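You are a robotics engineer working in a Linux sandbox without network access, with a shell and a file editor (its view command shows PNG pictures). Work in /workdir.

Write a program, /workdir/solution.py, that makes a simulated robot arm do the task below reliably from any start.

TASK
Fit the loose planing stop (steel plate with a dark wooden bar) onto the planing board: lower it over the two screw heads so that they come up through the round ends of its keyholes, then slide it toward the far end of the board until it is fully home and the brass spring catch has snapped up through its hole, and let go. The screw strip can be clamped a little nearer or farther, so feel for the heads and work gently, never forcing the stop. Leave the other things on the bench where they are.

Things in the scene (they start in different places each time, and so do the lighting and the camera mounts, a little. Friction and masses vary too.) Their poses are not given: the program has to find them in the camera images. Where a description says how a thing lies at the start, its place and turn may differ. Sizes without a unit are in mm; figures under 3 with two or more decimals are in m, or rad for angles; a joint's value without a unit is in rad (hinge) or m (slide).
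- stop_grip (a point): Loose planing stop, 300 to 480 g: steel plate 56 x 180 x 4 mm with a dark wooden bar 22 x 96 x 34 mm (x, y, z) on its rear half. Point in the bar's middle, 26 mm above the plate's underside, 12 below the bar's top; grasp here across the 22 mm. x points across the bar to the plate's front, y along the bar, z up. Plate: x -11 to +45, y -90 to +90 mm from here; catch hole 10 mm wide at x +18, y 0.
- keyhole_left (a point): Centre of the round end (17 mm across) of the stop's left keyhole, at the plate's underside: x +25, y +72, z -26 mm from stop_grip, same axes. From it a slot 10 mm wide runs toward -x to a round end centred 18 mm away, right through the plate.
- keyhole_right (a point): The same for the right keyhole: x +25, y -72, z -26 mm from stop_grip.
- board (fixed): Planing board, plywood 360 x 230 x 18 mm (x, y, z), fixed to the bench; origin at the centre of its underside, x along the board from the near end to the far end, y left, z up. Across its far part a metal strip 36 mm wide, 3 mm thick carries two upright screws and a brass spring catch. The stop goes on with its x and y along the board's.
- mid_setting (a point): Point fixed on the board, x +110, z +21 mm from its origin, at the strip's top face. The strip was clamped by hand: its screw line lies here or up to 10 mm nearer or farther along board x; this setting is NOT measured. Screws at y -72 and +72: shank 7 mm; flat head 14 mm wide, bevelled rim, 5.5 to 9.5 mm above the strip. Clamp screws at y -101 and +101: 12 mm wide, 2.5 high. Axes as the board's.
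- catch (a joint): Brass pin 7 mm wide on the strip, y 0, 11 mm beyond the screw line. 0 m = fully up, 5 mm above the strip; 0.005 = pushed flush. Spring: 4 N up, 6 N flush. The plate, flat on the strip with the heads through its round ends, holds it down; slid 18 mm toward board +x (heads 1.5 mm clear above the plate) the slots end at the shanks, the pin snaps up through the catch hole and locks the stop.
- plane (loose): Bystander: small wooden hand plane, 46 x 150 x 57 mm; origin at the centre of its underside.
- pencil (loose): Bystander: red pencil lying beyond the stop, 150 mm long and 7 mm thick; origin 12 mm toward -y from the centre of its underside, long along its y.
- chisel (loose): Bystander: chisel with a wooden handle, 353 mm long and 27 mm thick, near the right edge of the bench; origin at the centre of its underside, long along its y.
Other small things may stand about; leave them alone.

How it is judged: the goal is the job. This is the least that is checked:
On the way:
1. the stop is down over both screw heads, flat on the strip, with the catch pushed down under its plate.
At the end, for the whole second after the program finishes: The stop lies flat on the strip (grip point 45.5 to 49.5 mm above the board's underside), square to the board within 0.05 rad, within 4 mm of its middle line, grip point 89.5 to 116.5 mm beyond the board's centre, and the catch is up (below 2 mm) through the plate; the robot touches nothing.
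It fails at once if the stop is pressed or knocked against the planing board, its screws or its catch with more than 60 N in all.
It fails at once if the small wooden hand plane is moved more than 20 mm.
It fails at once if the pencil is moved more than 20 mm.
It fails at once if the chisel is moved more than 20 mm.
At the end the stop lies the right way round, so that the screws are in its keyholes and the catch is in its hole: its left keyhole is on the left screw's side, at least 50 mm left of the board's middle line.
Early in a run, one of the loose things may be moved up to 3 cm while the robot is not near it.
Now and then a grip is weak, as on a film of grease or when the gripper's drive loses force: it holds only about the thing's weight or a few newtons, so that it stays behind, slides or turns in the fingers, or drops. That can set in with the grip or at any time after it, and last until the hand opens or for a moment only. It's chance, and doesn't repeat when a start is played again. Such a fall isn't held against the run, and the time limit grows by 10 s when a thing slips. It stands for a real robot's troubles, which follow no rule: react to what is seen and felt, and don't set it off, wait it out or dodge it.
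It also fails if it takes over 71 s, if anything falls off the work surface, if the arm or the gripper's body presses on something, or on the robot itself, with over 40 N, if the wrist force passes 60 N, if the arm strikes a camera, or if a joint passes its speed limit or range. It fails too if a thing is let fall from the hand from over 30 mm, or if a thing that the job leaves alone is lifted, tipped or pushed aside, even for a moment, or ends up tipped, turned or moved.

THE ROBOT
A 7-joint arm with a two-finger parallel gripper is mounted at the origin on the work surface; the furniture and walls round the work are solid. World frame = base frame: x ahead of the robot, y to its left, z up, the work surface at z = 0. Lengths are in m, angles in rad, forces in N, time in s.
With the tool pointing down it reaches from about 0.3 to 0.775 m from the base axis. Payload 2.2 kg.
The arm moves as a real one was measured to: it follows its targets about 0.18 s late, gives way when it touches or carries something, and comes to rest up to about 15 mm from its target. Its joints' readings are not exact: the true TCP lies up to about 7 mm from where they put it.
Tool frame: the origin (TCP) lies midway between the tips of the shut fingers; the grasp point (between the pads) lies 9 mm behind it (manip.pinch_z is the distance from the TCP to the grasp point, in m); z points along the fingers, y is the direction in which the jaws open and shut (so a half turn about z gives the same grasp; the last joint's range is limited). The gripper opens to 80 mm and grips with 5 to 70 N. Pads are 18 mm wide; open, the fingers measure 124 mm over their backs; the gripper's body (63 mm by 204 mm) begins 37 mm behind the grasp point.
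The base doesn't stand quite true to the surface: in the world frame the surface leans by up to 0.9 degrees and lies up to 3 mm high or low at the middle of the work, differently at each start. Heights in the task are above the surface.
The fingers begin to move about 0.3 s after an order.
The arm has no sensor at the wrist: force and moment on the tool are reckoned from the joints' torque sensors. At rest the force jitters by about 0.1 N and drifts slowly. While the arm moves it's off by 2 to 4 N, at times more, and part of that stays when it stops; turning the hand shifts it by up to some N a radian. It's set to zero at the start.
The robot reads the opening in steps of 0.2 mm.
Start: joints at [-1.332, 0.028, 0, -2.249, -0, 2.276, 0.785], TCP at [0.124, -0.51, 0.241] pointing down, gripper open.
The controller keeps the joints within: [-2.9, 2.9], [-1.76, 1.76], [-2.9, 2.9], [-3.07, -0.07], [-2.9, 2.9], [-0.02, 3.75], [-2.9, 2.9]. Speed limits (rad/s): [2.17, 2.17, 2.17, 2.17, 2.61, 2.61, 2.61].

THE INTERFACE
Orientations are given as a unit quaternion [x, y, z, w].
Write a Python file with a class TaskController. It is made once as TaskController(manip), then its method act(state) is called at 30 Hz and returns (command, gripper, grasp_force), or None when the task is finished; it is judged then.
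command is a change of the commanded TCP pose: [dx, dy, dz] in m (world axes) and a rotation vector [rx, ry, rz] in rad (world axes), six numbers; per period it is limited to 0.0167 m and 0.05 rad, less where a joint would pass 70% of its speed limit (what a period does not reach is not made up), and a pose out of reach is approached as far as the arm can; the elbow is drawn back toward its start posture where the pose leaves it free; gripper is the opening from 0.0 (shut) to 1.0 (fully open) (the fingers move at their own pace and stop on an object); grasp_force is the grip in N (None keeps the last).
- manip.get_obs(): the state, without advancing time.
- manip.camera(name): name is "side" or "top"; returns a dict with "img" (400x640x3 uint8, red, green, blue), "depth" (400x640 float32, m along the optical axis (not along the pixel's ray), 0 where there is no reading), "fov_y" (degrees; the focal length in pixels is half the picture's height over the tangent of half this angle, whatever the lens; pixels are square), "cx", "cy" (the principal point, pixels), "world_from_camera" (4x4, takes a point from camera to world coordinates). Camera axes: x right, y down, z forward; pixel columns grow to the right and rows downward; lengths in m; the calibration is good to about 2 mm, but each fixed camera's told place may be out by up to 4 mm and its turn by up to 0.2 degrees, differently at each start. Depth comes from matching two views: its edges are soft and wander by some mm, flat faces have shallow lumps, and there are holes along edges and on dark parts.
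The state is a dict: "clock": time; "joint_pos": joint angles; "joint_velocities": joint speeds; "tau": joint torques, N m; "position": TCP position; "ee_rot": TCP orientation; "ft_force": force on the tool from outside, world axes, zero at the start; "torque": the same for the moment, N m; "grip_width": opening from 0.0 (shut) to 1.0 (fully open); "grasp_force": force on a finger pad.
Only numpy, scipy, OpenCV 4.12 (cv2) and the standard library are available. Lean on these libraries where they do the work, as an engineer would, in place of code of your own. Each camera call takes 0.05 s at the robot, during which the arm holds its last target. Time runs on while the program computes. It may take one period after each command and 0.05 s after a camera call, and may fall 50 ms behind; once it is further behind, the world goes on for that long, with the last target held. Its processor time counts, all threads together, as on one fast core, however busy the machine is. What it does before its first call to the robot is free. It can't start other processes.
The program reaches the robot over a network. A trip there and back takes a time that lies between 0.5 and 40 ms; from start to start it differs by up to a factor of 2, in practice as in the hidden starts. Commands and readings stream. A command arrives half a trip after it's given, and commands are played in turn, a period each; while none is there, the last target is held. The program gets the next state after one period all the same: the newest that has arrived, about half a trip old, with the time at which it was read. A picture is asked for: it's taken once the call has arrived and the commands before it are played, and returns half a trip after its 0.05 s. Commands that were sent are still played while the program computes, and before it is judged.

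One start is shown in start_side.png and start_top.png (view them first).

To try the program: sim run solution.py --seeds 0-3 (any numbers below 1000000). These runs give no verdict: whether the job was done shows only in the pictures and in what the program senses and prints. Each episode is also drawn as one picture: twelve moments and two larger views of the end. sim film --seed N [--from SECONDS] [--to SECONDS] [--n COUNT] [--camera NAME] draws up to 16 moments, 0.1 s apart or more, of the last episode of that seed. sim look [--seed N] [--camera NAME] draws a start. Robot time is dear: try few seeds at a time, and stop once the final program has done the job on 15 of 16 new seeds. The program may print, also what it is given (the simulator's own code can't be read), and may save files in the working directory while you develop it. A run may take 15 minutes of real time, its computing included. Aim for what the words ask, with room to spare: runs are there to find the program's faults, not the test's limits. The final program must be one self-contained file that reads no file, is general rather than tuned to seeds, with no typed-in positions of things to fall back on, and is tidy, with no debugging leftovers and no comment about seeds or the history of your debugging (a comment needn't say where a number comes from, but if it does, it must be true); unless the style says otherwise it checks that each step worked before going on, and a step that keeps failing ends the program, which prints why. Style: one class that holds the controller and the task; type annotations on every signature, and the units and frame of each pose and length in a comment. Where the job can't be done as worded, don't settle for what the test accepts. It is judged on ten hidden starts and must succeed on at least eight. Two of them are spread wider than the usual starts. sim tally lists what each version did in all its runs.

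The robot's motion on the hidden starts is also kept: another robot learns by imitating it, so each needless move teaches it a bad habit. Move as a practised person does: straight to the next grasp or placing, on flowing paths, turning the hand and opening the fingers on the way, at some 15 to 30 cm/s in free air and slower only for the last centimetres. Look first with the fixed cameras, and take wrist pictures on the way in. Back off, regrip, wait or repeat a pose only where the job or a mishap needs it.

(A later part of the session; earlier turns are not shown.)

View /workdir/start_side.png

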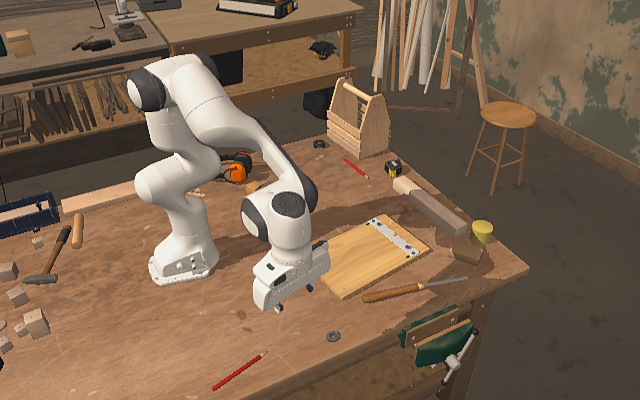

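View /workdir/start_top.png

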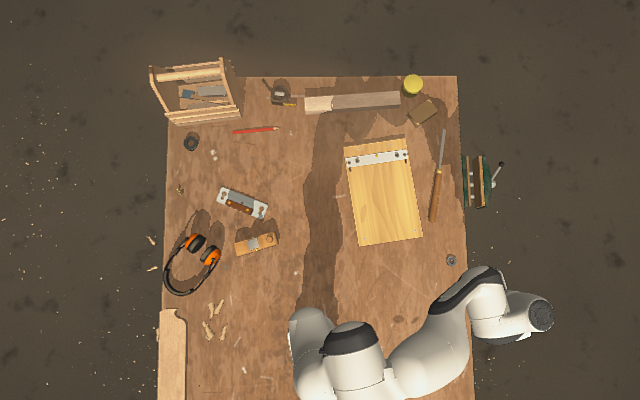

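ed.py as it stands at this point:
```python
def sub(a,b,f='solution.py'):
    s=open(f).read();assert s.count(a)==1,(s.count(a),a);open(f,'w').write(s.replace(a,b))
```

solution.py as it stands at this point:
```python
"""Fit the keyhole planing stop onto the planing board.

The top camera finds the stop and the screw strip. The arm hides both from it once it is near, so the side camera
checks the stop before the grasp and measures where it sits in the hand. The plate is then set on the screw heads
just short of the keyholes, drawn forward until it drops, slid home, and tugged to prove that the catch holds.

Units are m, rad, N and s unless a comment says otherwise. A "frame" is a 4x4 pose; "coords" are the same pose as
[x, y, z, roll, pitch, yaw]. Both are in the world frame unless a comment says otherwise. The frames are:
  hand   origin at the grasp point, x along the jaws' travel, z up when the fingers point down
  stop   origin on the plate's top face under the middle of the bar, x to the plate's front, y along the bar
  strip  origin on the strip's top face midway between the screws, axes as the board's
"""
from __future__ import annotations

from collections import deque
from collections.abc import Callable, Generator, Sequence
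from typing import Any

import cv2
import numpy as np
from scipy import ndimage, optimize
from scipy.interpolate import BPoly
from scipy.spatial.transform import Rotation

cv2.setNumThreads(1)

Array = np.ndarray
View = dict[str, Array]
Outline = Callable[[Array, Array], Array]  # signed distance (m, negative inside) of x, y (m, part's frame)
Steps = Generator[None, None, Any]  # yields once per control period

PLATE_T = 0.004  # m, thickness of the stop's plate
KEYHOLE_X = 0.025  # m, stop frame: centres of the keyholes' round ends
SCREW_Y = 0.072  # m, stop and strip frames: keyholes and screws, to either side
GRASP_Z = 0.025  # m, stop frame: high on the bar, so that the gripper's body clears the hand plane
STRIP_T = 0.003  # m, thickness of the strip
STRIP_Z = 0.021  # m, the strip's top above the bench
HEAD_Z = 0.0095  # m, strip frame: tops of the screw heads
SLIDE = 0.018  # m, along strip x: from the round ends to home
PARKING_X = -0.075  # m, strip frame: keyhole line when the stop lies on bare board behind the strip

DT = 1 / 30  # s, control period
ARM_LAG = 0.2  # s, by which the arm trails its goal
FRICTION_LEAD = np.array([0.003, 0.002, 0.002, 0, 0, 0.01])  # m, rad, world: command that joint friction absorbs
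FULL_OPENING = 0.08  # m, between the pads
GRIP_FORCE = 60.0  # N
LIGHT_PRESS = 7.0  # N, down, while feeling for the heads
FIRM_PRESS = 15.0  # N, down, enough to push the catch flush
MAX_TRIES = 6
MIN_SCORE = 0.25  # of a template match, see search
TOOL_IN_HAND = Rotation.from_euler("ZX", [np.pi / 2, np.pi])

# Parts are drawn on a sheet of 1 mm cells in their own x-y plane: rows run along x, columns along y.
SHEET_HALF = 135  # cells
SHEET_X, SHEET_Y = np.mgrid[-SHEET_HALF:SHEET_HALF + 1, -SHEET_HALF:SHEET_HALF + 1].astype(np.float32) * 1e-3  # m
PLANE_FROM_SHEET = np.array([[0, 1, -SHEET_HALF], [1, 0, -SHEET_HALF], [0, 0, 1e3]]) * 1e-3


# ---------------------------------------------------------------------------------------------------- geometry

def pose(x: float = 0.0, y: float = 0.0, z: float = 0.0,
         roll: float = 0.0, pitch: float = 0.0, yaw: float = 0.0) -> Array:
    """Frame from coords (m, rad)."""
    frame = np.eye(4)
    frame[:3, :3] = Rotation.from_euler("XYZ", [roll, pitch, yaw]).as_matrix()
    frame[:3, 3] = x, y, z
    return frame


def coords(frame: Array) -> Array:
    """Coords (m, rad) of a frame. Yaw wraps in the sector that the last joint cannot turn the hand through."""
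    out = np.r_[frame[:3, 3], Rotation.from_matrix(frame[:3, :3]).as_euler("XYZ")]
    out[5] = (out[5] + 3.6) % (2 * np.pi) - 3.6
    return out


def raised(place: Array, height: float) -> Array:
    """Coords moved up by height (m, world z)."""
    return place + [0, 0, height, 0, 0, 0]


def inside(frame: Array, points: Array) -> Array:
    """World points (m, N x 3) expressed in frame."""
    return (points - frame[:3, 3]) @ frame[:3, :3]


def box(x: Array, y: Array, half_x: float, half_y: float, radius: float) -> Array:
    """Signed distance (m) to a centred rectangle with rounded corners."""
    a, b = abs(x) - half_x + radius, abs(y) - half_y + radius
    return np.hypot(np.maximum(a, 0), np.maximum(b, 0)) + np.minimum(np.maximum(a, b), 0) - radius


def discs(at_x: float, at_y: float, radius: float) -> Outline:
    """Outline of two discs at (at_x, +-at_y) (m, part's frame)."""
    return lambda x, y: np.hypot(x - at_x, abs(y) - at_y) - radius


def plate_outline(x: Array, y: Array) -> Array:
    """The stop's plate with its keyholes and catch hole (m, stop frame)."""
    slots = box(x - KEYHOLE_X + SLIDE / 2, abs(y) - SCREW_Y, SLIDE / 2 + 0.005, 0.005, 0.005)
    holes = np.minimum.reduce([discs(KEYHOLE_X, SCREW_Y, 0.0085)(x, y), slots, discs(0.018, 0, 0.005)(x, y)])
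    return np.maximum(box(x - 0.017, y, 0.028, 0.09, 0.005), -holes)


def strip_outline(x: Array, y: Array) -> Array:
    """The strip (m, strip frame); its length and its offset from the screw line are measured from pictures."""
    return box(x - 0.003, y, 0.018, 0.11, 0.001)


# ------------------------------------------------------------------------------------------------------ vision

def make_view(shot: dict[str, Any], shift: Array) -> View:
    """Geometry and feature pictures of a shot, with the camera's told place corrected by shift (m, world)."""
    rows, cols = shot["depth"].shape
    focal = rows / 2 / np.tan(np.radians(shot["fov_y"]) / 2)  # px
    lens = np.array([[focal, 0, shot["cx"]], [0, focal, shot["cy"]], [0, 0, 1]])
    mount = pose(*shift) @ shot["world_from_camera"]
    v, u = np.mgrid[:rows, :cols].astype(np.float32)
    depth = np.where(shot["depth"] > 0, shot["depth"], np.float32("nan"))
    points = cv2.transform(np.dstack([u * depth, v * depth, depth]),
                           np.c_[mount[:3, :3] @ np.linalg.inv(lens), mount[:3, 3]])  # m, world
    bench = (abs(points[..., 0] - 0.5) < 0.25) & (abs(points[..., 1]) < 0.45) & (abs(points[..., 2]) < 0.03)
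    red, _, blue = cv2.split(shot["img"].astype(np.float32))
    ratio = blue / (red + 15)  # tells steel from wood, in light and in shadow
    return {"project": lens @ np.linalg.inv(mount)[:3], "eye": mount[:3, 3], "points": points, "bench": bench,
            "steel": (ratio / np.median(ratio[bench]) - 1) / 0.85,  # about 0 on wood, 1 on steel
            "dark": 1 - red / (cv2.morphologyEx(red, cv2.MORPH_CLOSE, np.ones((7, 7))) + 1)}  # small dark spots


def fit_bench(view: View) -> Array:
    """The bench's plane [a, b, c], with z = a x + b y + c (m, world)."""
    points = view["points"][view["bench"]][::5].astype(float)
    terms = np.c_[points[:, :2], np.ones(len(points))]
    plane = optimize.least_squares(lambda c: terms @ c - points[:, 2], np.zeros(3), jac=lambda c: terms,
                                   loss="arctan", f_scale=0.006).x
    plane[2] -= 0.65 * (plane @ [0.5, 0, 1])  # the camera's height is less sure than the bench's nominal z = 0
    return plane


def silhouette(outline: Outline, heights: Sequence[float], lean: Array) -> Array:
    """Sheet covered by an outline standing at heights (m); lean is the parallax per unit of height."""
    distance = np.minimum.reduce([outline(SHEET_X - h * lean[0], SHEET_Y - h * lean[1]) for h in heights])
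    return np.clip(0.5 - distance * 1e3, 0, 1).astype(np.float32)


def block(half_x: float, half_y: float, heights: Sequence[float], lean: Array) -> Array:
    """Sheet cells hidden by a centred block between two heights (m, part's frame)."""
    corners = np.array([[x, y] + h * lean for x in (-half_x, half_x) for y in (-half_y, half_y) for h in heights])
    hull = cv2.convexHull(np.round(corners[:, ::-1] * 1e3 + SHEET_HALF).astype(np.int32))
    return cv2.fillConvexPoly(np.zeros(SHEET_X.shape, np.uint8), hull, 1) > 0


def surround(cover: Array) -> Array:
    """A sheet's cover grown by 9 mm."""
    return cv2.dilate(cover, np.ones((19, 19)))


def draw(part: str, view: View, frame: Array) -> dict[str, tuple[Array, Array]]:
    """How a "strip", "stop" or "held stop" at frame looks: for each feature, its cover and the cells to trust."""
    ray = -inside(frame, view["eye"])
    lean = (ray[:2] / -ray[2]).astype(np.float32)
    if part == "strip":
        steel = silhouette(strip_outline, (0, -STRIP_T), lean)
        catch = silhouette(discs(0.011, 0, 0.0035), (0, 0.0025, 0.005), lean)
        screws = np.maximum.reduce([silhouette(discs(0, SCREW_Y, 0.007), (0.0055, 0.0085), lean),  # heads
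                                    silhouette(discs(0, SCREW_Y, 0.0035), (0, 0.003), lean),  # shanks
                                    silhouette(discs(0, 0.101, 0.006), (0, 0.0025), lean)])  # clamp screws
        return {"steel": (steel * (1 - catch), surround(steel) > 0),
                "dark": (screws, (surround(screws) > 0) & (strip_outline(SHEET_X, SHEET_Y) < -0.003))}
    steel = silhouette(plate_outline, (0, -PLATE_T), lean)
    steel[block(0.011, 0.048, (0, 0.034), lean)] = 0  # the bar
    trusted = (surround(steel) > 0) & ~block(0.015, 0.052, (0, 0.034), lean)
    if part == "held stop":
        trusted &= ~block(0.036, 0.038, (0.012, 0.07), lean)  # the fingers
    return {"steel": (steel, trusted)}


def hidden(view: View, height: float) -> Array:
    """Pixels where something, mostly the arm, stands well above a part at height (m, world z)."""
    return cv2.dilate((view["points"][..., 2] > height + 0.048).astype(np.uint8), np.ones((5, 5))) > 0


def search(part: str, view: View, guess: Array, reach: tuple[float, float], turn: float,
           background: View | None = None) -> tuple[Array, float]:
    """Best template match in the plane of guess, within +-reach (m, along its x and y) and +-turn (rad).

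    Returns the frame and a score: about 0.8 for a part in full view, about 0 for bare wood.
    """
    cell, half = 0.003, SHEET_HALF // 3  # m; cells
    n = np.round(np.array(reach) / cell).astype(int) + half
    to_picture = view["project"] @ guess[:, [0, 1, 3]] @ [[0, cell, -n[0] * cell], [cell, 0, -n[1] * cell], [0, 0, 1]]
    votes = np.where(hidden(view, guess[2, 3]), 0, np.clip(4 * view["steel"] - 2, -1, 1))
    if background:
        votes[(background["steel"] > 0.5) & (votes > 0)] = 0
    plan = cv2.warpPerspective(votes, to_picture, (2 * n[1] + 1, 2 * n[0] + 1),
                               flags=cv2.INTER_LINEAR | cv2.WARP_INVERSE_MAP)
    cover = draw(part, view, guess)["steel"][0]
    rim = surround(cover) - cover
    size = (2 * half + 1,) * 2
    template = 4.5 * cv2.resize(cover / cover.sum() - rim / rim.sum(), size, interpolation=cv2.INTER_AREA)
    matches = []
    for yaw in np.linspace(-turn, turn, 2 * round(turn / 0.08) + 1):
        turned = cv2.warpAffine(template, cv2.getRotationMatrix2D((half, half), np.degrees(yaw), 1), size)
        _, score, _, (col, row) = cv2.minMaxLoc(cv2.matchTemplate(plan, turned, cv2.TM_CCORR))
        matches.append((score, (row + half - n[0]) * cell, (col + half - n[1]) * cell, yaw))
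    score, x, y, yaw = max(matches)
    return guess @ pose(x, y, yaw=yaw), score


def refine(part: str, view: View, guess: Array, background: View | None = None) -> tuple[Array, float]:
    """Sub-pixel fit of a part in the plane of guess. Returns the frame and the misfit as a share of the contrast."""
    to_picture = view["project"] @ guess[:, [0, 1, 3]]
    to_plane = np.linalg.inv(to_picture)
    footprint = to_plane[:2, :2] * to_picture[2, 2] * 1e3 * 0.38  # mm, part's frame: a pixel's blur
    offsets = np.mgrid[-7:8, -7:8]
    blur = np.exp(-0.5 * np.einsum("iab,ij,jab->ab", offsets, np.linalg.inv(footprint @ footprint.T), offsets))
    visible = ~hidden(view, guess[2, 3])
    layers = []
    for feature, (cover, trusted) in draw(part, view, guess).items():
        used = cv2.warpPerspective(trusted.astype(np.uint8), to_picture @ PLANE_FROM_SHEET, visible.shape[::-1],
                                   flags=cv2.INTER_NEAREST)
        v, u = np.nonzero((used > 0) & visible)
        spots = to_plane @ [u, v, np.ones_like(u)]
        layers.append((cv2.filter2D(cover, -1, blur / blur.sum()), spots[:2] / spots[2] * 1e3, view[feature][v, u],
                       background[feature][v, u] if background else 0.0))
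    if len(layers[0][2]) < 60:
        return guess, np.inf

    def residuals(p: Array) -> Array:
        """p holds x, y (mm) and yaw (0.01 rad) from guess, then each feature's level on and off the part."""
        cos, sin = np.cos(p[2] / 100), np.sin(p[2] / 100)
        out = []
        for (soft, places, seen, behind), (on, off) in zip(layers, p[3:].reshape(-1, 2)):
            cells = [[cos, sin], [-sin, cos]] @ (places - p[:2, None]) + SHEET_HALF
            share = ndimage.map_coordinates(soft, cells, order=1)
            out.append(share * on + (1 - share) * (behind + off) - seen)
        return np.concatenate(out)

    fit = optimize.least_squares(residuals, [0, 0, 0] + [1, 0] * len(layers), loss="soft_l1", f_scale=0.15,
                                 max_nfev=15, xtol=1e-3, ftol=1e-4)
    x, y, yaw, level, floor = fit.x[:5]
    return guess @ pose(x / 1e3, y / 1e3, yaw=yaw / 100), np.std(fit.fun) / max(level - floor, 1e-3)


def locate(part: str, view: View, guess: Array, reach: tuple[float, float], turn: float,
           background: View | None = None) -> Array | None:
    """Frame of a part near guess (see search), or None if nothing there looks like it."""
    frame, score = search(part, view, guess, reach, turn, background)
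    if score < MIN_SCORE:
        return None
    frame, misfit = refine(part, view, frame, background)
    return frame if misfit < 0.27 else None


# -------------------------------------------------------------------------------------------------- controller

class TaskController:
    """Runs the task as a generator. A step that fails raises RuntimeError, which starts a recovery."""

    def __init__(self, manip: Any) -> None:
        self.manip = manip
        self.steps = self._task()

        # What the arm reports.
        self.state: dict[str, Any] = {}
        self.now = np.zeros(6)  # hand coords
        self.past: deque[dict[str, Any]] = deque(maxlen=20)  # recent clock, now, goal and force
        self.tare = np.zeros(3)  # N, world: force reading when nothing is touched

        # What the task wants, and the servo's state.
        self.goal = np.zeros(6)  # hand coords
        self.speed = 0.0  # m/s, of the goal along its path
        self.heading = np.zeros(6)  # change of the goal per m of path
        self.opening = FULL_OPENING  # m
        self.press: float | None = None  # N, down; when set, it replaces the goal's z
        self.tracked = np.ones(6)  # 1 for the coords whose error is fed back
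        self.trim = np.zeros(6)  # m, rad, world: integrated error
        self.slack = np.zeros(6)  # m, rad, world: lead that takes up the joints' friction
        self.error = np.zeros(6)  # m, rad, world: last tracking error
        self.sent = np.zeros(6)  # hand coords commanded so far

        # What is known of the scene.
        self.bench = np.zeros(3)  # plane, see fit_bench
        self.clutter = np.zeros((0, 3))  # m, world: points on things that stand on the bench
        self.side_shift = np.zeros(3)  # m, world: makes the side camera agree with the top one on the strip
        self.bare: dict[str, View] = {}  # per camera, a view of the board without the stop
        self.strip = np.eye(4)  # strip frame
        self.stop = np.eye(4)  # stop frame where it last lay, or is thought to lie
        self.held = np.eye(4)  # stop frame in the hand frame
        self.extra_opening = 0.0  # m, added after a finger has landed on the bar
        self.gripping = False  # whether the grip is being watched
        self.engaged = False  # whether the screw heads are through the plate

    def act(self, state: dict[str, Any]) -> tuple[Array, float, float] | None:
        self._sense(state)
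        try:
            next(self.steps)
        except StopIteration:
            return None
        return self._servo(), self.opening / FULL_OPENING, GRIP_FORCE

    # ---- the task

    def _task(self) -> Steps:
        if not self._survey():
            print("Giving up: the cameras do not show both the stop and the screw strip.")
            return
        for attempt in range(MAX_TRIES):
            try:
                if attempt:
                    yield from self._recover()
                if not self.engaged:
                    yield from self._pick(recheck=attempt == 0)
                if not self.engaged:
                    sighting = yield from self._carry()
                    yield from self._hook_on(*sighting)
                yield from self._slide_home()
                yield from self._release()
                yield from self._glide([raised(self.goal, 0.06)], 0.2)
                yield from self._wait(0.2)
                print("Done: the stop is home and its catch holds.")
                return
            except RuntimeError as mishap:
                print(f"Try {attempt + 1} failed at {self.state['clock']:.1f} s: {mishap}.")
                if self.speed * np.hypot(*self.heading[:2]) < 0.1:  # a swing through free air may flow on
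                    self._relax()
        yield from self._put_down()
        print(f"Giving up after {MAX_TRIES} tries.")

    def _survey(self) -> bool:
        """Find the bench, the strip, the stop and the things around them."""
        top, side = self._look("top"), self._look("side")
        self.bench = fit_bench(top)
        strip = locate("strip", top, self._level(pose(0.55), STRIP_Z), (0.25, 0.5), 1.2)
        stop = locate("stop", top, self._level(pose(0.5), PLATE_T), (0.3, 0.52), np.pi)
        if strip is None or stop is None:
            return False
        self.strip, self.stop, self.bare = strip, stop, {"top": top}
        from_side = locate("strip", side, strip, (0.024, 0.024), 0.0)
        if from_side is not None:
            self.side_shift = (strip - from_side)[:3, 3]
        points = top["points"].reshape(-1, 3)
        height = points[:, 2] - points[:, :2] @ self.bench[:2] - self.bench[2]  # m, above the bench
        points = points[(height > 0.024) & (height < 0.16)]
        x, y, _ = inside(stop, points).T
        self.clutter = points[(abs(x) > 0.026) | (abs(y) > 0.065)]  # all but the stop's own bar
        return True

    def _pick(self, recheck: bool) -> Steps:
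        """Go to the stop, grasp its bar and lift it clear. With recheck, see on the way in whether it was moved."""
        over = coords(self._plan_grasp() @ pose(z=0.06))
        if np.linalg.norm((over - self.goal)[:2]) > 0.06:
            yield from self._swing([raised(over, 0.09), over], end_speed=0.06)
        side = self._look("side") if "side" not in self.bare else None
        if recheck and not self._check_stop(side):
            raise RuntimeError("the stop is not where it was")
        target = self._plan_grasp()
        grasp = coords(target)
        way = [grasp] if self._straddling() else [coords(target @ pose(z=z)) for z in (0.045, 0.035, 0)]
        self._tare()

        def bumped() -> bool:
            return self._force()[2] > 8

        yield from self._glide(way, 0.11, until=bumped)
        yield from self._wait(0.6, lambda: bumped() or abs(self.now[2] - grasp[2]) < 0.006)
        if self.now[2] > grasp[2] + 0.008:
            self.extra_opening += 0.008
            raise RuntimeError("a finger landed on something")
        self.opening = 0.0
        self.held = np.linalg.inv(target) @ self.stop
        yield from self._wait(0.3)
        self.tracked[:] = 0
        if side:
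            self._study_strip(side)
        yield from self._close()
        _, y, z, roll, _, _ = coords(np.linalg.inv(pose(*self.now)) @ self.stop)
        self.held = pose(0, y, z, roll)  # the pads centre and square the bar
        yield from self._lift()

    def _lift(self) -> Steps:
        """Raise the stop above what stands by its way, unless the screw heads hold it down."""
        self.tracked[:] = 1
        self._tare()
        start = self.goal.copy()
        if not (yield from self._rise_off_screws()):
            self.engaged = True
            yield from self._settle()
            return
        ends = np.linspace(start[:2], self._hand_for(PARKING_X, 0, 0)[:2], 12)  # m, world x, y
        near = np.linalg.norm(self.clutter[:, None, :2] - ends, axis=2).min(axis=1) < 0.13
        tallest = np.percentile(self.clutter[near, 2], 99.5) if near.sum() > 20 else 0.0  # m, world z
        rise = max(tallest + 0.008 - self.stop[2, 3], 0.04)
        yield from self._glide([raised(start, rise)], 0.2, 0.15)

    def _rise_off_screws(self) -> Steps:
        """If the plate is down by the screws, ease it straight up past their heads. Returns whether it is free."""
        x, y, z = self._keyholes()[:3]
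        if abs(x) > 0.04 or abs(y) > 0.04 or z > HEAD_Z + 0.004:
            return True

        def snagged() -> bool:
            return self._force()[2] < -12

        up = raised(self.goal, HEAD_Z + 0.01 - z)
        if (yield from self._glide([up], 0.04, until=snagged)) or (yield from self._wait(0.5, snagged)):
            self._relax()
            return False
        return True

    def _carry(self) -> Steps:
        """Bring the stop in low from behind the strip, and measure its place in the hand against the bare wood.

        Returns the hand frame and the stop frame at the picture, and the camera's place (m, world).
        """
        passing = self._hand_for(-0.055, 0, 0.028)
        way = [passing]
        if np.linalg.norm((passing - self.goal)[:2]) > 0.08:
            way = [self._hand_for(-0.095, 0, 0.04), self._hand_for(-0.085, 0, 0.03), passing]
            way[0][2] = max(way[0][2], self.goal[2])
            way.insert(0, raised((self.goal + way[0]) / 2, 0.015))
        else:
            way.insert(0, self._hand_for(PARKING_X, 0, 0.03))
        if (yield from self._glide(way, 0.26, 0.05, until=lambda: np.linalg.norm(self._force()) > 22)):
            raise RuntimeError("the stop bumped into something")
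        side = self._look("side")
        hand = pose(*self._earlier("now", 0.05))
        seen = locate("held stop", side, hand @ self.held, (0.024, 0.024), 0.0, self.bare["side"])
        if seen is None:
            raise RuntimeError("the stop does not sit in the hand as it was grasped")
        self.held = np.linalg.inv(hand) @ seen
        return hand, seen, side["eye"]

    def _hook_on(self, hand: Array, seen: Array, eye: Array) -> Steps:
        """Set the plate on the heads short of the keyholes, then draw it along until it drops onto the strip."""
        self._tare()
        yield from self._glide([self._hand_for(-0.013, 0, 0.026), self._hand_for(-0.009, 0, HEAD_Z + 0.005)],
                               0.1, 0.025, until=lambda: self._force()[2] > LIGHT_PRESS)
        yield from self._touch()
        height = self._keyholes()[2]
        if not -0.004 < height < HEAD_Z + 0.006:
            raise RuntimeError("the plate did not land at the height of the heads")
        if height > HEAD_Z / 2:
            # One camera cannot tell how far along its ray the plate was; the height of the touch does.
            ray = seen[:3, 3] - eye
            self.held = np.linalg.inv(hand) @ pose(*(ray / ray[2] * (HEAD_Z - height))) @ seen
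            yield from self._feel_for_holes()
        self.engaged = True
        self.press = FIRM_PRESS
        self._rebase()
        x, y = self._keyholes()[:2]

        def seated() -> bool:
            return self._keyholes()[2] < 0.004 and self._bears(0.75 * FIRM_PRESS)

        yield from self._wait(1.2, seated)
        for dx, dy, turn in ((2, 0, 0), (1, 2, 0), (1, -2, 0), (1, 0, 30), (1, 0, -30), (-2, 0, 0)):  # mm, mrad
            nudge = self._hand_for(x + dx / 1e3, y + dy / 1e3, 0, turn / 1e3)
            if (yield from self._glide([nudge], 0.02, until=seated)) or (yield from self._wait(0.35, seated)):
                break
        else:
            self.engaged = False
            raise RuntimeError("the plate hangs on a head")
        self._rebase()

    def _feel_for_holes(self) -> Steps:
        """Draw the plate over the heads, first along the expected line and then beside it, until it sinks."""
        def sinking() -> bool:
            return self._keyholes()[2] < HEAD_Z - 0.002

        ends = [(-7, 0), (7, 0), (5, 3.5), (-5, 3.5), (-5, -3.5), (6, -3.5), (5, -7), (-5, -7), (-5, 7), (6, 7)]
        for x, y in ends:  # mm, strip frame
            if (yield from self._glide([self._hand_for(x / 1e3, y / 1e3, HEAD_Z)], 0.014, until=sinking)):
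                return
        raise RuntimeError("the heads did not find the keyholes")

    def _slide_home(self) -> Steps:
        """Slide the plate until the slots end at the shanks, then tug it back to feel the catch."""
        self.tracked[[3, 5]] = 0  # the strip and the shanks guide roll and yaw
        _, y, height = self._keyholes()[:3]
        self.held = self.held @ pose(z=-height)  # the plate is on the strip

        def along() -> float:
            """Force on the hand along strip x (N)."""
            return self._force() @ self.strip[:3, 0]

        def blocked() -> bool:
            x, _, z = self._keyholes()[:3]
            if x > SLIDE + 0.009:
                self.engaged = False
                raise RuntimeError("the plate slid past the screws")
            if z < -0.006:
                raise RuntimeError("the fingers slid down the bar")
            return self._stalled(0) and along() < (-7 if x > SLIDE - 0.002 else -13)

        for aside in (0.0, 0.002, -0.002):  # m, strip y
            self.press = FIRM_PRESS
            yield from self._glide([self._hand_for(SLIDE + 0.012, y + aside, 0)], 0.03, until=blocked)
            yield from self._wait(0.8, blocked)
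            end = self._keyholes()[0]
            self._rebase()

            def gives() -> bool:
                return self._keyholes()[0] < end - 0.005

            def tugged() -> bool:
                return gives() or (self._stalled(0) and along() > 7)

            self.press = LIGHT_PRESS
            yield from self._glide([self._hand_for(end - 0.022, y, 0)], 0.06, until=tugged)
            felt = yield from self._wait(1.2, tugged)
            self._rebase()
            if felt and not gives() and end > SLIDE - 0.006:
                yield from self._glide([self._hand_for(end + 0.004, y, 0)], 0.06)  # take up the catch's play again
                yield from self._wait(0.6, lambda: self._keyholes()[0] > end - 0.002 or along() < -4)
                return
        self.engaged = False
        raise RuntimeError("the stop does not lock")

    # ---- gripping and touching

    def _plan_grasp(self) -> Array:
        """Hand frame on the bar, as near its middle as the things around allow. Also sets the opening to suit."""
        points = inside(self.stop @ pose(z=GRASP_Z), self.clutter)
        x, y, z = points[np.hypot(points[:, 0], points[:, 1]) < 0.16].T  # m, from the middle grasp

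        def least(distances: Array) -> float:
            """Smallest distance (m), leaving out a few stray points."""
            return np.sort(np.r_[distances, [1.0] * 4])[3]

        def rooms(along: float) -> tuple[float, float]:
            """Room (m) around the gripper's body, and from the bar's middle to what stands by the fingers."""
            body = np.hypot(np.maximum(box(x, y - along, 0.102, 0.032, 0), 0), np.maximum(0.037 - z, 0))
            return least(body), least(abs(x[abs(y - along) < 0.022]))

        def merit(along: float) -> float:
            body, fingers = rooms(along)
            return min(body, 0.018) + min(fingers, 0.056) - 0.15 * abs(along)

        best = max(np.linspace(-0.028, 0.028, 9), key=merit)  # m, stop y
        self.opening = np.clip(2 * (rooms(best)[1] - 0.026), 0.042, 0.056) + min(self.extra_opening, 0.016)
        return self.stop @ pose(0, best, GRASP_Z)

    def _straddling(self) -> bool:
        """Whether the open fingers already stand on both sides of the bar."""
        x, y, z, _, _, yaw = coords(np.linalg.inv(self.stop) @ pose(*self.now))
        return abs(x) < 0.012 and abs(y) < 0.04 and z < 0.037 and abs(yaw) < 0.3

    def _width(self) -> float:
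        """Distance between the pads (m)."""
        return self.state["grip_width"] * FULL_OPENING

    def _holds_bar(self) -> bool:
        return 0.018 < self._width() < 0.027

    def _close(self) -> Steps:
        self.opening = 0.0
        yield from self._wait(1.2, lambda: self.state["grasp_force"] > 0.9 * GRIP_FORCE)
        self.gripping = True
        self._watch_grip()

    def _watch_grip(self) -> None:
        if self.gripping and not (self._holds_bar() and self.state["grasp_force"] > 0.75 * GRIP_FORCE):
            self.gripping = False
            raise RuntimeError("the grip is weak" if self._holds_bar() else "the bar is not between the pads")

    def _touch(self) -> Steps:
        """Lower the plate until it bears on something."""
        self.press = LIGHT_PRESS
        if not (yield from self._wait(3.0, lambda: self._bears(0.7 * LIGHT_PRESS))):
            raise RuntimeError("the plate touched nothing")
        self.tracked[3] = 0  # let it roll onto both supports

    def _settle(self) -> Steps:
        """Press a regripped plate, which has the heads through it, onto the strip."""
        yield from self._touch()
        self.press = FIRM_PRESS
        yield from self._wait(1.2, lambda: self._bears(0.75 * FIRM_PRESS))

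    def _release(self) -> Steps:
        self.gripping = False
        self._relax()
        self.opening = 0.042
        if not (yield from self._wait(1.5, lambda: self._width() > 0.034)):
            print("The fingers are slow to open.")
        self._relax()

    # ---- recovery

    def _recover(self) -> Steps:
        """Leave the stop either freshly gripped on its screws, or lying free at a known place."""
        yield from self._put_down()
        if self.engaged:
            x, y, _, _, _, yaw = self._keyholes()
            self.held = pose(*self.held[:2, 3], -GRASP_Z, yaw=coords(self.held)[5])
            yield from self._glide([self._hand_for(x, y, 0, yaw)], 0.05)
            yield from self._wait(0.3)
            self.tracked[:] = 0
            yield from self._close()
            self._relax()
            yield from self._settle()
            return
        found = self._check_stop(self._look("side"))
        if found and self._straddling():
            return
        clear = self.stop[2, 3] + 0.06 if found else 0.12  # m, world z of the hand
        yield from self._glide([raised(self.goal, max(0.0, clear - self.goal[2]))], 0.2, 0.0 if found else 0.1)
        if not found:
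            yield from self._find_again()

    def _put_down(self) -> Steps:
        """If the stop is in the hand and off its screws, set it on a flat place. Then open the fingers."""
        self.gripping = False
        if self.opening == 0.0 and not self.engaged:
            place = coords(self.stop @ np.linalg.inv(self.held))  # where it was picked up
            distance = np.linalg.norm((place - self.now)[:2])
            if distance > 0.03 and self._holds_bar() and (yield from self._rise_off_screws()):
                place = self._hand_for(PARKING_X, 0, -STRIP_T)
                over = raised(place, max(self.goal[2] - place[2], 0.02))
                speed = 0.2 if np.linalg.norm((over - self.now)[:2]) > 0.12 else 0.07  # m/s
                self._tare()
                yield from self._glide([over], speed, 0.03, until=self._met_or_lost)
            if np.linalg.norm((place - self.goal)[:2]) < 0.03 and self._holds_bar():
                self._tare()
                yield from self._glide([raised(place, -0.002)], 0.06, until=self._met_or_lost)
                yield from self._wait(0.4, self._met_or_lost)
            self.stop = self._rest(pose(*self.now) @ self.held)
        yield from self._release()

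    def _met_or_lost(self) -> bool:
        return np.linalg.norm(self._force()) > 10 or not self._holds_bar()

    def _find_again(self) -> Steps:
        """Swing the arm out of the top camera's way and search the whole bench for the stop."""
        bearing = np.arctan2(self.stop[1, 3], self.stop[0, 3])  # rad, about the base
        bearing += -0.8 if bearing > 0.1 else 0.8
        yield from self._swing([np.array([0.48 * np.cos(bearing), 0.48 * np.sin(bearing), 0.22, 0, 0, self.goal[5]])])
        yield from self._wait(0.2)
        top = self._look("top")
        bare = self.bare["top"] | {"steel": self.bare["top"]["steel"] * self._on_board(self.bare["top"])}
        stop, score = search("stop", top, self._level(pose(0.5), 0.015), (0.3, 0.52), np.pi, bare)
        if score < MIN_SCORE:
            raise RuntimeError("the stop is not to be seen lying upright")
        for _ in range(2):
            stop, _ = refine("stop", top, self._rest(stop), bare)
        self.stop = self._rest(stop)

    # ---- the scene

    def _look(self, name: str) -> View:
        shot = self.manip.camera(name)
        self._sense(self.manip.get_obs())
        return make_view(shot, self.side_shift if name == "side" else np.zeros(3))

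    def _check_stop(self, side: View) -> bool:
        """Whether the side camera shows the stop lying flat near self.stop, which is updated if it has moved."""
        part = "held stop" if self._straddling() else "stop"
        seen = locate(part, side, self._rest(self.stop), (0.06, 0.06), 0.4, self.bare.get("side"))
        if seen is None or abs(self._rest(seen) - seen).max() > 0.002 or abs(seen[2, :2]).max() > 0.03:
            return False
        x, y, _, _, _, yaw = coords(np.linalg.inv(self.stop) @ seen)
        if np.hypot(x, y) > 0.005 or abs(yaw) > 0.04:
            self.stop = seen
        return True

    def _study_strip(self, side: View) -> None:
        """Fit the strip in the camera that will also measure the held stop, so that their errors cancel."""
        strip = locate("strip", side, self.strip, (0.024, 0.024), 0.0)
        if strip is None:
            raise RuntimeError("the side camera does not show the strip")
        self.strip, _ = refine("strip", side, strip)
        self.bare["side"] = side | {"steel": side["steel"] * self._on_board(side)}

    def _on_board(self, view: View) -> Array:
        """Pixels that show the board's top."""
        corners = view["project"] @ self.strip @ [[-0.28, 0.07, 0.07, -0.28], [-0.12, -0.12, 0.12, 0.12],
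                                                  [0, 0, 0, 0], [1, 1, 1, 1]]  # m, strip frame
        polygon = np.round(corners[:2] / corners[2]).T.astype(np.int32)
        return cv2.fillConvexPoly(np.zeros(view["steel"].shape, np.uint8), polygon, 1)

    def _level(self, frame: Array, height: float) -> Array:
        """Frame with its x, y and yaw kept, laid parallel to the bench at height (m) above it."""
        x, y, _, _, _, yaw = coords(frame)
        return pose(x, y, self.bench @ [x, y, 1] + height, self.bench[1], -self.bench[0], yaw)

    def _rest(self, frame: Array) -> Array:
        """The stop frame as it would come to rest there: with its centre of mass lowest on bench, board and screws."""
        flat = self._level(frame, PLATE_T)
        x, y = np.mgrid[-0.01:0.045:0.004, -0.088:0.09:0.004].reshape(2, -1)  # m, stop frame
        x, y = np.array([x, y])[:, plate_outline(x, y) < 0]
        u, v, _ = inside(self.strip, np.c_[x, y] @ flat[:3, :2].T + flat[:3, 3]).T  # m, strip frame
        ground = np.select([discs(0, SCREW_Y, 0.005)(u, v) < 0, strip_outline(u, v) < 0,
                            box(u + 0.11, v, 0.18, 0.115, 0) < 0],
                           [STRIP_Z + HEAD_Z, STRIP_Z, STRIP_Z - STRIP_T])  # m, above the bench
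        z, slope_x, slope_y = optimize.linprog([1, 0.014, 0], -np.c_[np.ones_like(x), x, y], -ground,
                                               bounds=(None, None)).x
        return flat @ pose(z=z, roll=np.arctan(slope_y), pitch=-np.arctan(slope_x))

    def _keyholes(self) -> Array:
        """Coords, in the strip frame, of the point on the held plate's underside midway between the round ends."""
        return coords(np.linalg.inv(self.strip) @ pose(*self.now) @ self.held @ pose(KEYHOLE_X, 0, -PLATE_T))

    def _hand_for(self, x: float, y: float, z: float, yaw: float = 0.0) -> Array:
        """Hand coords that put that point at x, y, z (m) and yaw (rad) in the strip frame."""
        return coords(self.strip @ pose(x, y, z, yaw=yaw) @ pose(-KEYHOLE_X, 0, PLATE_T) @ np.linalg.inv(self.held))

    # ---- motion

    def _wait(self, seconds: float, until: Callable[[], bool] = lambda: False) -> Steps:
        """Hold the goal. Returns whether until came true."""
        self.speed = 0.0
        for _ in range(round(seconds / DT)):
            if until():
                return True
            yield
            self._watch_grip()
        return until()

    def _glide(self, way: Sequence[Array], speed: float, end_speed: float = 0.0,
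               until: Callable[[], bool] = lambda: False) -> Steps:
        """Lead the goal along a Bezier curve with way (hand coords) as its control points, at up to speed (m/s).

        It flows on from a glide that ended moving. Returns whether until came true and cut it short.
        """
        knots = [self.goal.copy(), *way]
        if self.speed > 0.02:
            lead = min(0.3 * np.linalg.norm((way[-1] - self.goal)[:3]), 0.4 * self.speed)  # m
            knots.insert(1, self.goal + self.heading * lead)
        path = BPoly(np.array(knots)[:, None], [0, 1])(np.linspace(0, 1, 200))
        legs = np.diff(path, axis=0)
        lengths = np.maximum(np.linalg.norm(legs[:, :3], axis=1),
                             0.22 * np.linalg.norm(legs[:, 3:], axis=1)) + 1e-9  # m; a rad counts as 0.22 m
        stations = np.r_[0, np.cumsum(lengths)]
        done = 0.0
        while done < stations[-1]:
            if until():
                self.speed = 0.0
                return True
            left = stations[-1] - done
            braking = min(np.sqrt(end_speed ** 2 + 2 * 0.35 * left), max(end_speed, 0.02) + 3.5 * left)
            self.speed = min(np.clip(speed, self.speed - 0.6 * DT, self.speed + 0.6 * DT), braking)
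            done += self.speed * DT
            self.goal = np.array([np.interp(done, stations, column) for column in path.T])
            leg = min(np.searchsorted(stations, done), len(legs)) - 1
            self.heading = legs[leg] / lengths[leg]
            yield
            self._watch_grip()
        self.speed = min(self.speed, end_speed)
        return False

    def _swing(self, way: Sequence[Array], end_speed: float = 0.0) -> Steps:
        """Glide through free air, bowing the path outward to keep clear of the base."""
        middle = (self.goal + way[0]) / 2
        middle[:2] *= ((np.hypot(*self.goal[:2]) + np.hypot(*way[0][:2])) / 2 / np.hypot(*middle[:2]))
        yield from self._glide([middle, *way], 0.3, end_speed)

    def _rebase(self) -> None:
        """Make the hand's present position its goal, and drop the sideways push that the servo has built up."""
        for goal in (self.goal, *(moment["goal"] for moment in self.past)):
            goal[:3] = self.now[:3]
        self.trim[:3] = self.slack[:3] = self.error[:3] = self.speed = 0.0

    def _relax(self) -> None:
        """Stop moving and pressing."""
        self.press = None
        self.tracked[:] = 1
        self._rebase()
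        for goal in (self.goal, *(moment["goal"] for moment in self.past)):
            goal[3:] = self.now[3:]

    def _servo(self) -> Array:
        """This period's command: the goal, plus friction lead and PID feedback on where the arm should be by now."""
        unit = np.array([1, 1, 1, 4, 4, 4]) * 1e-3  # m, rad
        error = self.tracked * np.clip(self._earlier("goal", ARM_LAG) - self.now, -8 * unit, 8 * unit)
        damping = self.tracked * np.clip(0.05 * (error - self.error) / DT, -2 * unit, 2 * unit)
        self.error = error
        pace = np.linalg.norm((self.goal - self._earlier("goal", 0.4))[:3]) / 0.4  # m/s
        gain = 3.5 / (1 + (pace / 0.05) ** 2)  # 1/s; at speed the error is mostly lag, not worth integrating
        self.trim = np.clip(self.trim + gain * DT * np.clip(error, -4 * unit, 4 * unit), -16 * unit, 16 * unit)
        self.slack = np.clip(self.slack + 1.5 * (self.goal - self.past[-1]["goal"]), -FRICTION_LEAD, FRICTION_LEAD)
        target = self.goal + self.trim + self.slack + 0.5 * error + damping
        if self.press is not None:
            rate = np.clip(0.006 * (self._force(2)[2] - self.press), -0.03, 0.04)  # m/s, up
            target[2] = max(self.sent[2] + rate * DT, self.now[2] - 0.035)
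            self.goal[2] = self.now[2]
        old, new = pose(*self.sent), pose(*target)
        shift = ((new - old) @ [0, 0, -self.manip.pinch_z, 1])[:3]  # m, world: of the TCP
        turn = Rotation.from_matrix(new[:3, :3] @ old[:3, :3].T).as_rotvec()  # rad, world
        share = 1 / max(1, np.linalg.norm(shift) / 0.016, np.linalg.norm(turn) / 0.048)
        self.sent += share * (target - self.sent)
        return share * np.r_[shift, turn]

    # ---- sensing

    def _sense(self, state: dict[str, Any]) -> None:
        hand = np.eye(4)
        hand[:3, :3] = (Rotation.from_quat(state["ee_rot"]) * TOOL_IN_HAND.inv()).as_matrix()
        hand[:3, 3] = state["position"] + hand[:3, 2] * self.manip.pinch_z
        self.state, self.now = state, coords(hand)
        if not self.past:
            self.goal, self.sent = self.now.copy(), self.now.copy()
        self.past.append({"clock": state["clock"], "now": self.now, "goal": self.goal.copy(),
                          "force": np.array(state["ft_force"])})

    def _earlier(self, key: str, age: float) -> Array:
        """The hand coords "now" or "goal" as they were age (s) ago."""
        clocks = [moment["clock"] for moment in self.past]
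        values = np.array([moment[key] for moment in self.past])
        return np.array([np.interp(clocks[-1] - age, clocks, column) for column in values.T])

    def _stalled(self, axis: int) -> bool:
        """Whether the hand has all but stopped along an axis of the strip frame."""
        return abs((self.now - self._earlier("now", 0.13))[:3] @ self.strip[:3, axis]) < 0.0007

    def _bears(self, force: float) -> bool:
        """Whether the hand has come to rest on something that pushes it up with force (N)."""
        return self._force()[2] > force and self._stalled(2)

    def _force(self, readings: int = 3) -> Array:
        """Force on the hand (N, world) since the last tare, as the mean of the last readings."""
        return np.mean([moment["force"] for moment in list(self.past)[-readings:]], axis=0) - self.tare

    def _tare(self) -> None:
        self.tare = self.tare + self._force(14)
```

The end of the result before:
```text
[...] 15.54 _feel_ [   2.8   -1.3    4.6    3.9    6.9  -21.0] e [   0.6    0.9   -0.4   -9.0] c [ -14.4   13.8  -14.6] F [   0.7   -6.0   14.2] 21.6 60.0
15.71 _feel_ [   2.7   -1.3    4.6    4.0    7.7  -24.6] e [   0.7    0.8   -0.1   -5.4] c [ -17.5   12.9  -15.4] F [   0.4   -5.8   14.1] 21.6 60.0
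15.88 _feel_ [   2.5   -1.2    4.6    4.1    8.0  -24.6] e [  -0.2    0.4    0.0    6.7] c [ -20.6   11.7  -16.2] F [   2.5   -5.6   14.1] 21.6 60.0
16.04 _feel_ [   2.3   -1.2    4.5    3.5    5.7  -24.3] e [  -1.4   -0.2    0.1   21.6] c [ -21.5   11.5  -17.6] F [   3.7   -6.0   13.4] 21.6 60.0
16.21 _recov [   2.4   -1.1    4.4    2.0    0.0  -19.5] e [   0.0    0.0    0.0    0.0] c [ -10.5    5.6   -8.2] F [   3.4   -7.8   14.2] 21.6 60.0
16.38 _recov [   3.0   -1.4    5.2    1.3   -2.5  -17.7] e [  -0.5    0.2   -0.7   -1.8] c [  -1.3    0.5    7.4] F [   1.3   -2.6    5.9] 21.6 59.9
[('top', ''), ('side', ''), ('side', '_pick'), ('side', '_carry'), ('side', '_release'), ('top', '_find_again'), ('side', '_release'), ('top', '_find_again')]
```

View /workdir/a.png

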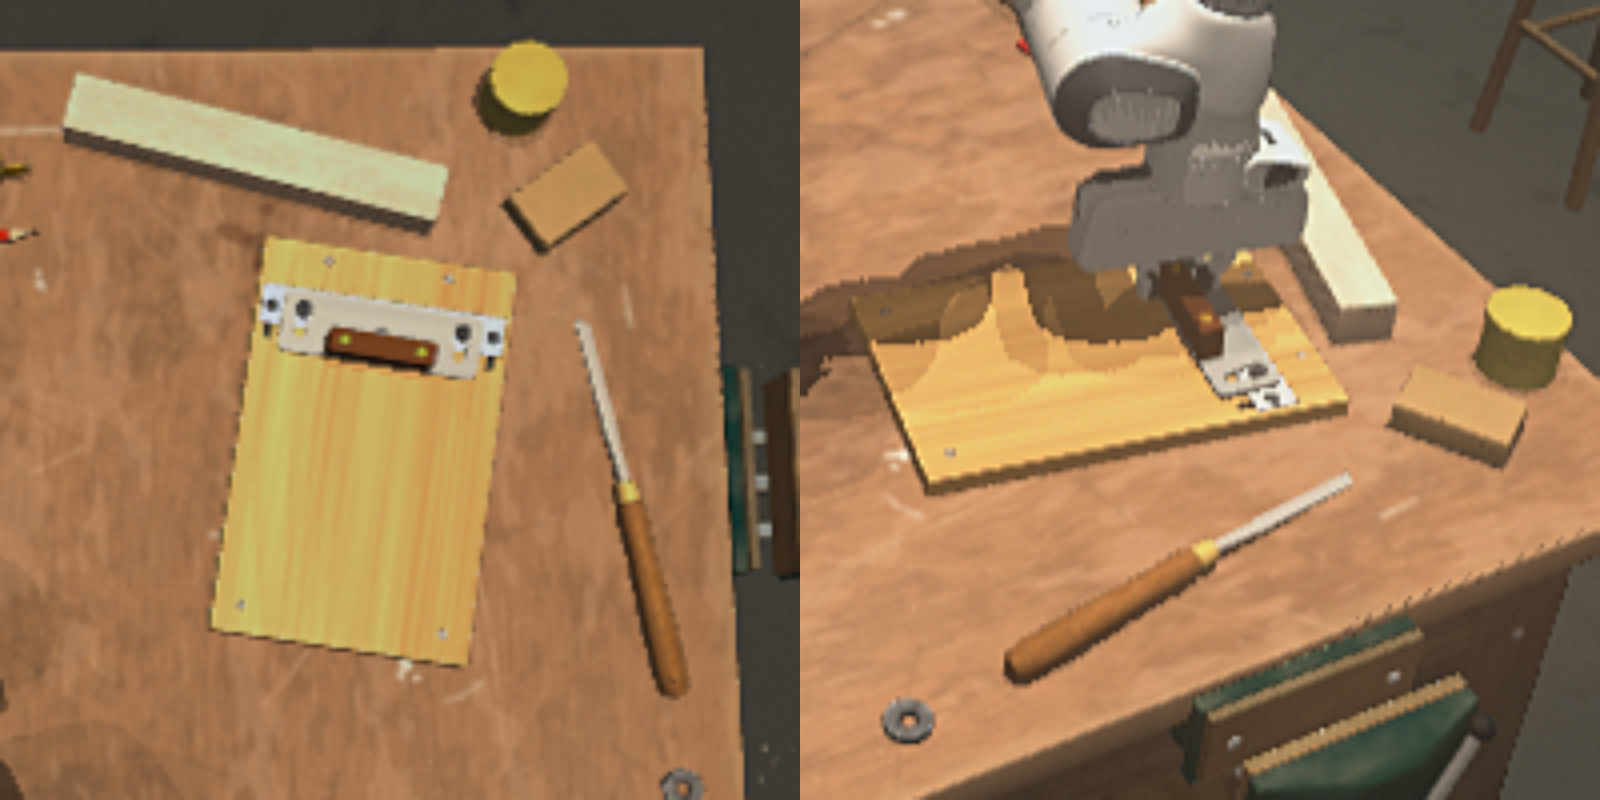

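```bash
cd /workdir; python3 - <<'E'
from ed import sub
s=open('solution.py').read()
a=s.index('        self.engaged = True\n        self.press = FIRM_PRESS');b=s.index('    def _feel_for_holes')
s=s[:a]+'''        yield from self._seat()

'''+s[b:]
a=s.index('    def _slide_home')
s=s[:a]+'''    def _seat(self) -> Steps:
        """Press the plate down over the heads and the catch, easing it about if it hangs on a head."""
        def low() -> bool:
            return self._keyholes()[2] < 0.0035

        def seated() -> bool:
            return low() and self._bears(0.75 * FIRM_PRESS)

        self.engaged = True
        self.press = FIRM_PRESS
        self._rebase()
        if not (yield from self._wait(1.4, seated)):
            self.press = LIGHT_PRESS
            y = self._keyholes()[1]
            for dx, dy, turn in ((-3, 0, 0), (0, 2, 40), (0, -2, -40), (2, 0, 0)):  # mm, mm, mrad, strip frame
                nudge = self._hand_for(dx / 1e3, y + dy / 1e3, 0, turn / 1e3)
                if (yield from self._glide([nudge], 0.015, until=low)) or (yield from self._wait(0.5, low)):
                    break
            self.press = FIRM_PRESS
            self._rebase()
            if not (yield from self._wait(1.4, seated)):
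                self.engaged = False
                raise RuntimeError("the plate hangs on a head")
        self._rebase()

'''+s[a:]
a=s.index('        top = self._look("top")\n        bare =');b=s.index('    # ---- the scene')
s=s[:a]+'''        top, bare = self._look("top"), self.bare["top"]
        stop, score = search("stop", top, self._level(self.stop, 0.015), (0.18, 0.18), np.pi, bare)
        stop, _ = refine("stop", top, self._rest(stop), bare)
        stop, misfit = refine("stop", top, self._rest(stop), bare)
        if score < MIN_SCORE or misfit > MAX_MISFIT:
            raise RuntimeError("the stop is not to be seen lying upright")
        self.stop = self._rest(stop)

'''+s[b:]
a=s.index('    def _on_board');b=s.index('    def _level')
s=s[:a]+s[b:]
a=s.index('def silhouette')
s=s[:a]+'''def without_stop(view: View, stop: Array) -> View:
    """The view with the stop at that frame painted out, to serve as a background."""
    corners = view["project"] @ stop @ [[-0.03, 0.06, 0.06, -0.03], [-0.11, -0.11, 0.11, 0.11],
                                        [0, 0, 0, 0], [1, 1, 1, 1]]  # m, stop frame
    polygon = np.round(corners[:2] / corners[2]).T.astype(np.int32)
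    return view | {"steel": cv2.fillConvexPoly(view["steel"].copy(), polygon, 0)}


'''+s[a:]
open('solution.py','w').write(s)
sub('{"top": top}','{"top": without_stop(top, stop)}')
sub('''self.bare["side"] = side | {"steel": side["steel"] * self._on_board(side)}''','''self.bare["side"] = without_stop(side, self.stop)''')
sub("search the whole bench for the stop","look for the stop around where it was lost")
sub("misfit < 0.27","misfit <= MAX_MISFIT")
sub("see search\n","see search\nMAX_MISFIT = 0.27  # of a fit, see refine\n")
sub("HEAD_Z - 0.002\n","HEAD_Z - 0.003  # deeper than a head's bevel dips into a slot\n")
sub('''        points = points[(height > 0.024) & (height < 0.16)]
''','''        on_board = board_outline(*inside(strip, points)[:, :2].T) < 0.015
        points = points[(height > np.where(on_board, 0.045, 0.024)) & (height < 0.16)]
''')
sub('''strip_outline(u, v) < 0,
                            box(u + 0.11, v, 0.18, 0.115, 0) < 0],''','''strip_outline(u, v) < 0, board_outline(u, v) < 0],''')
sub('''# ------------------------------------------------------------------------------------------------------ vision''','''def board_outline(x: Array, y: Array) -> Array:
    """The board (m, strip frame), with the strip at its middle setting."""
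    return box(x + 0.11, y, 0.18, 0.115, 0)


# ------------------------------------------------------------------------------------------------------ vision''')
sub('''        if not (yield from self._rise_off_screws()):
            self.engaged = True
''','''        if not (yield from self._rise_off_screws()):
''')
sub('''            self._relax()
            return False
''','''            self._relax()
            self.engaged = True
            return False
''')
sub("a view of the board without the stop","a view of the bench without the stop")
E
cat > t3.py <<'E'
import pickle
from solution import *
np.set_printoptions(precision=1,suppress=True)
L,P,N,X=pickle.load(open('log/26336.pkl','rb'))
class M:
    pinch_z=.0088
    def camera(s,n):return P[s.i.pop(0)][1]
    def get_obs(s):return P[0][2]
m=M();m.i=[0,1];c=TaskController(m);c._survey()
for k in(5,7,9):
    top=make_view(P[k][1],np.zeros(3));bare=c.bare['top']
    stop,score=search("stop",top,c._level(c.strip@pose(-.05,.04),.015),(.18,.18),np.pi,bare)
    stop,_=refine("stop",top,c._rest(stop),bare);stop,mis=refine("stop",top,c._rest(stop),bare)
    print(score,mis,coords(np.linalg.inv(c.strip)@c._rest(stop)@pose(.025,0,-.004))*1e3)
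E
python3 t3.py
```

```text
0.4189509153366089 0.09837869829437468 [  -3.6   -0.8    5.2  -43.8 -131.1   -7.5]
0.4047839045524597 0.10203065245908334 [  -3.5   -0.8    1.4   -0.5 -124.4   -4.1]
0.41926509141921997 0.1012477894138159 [  -3.3   -0.7    1.4   -0.6 -124.4   -4.9]
```

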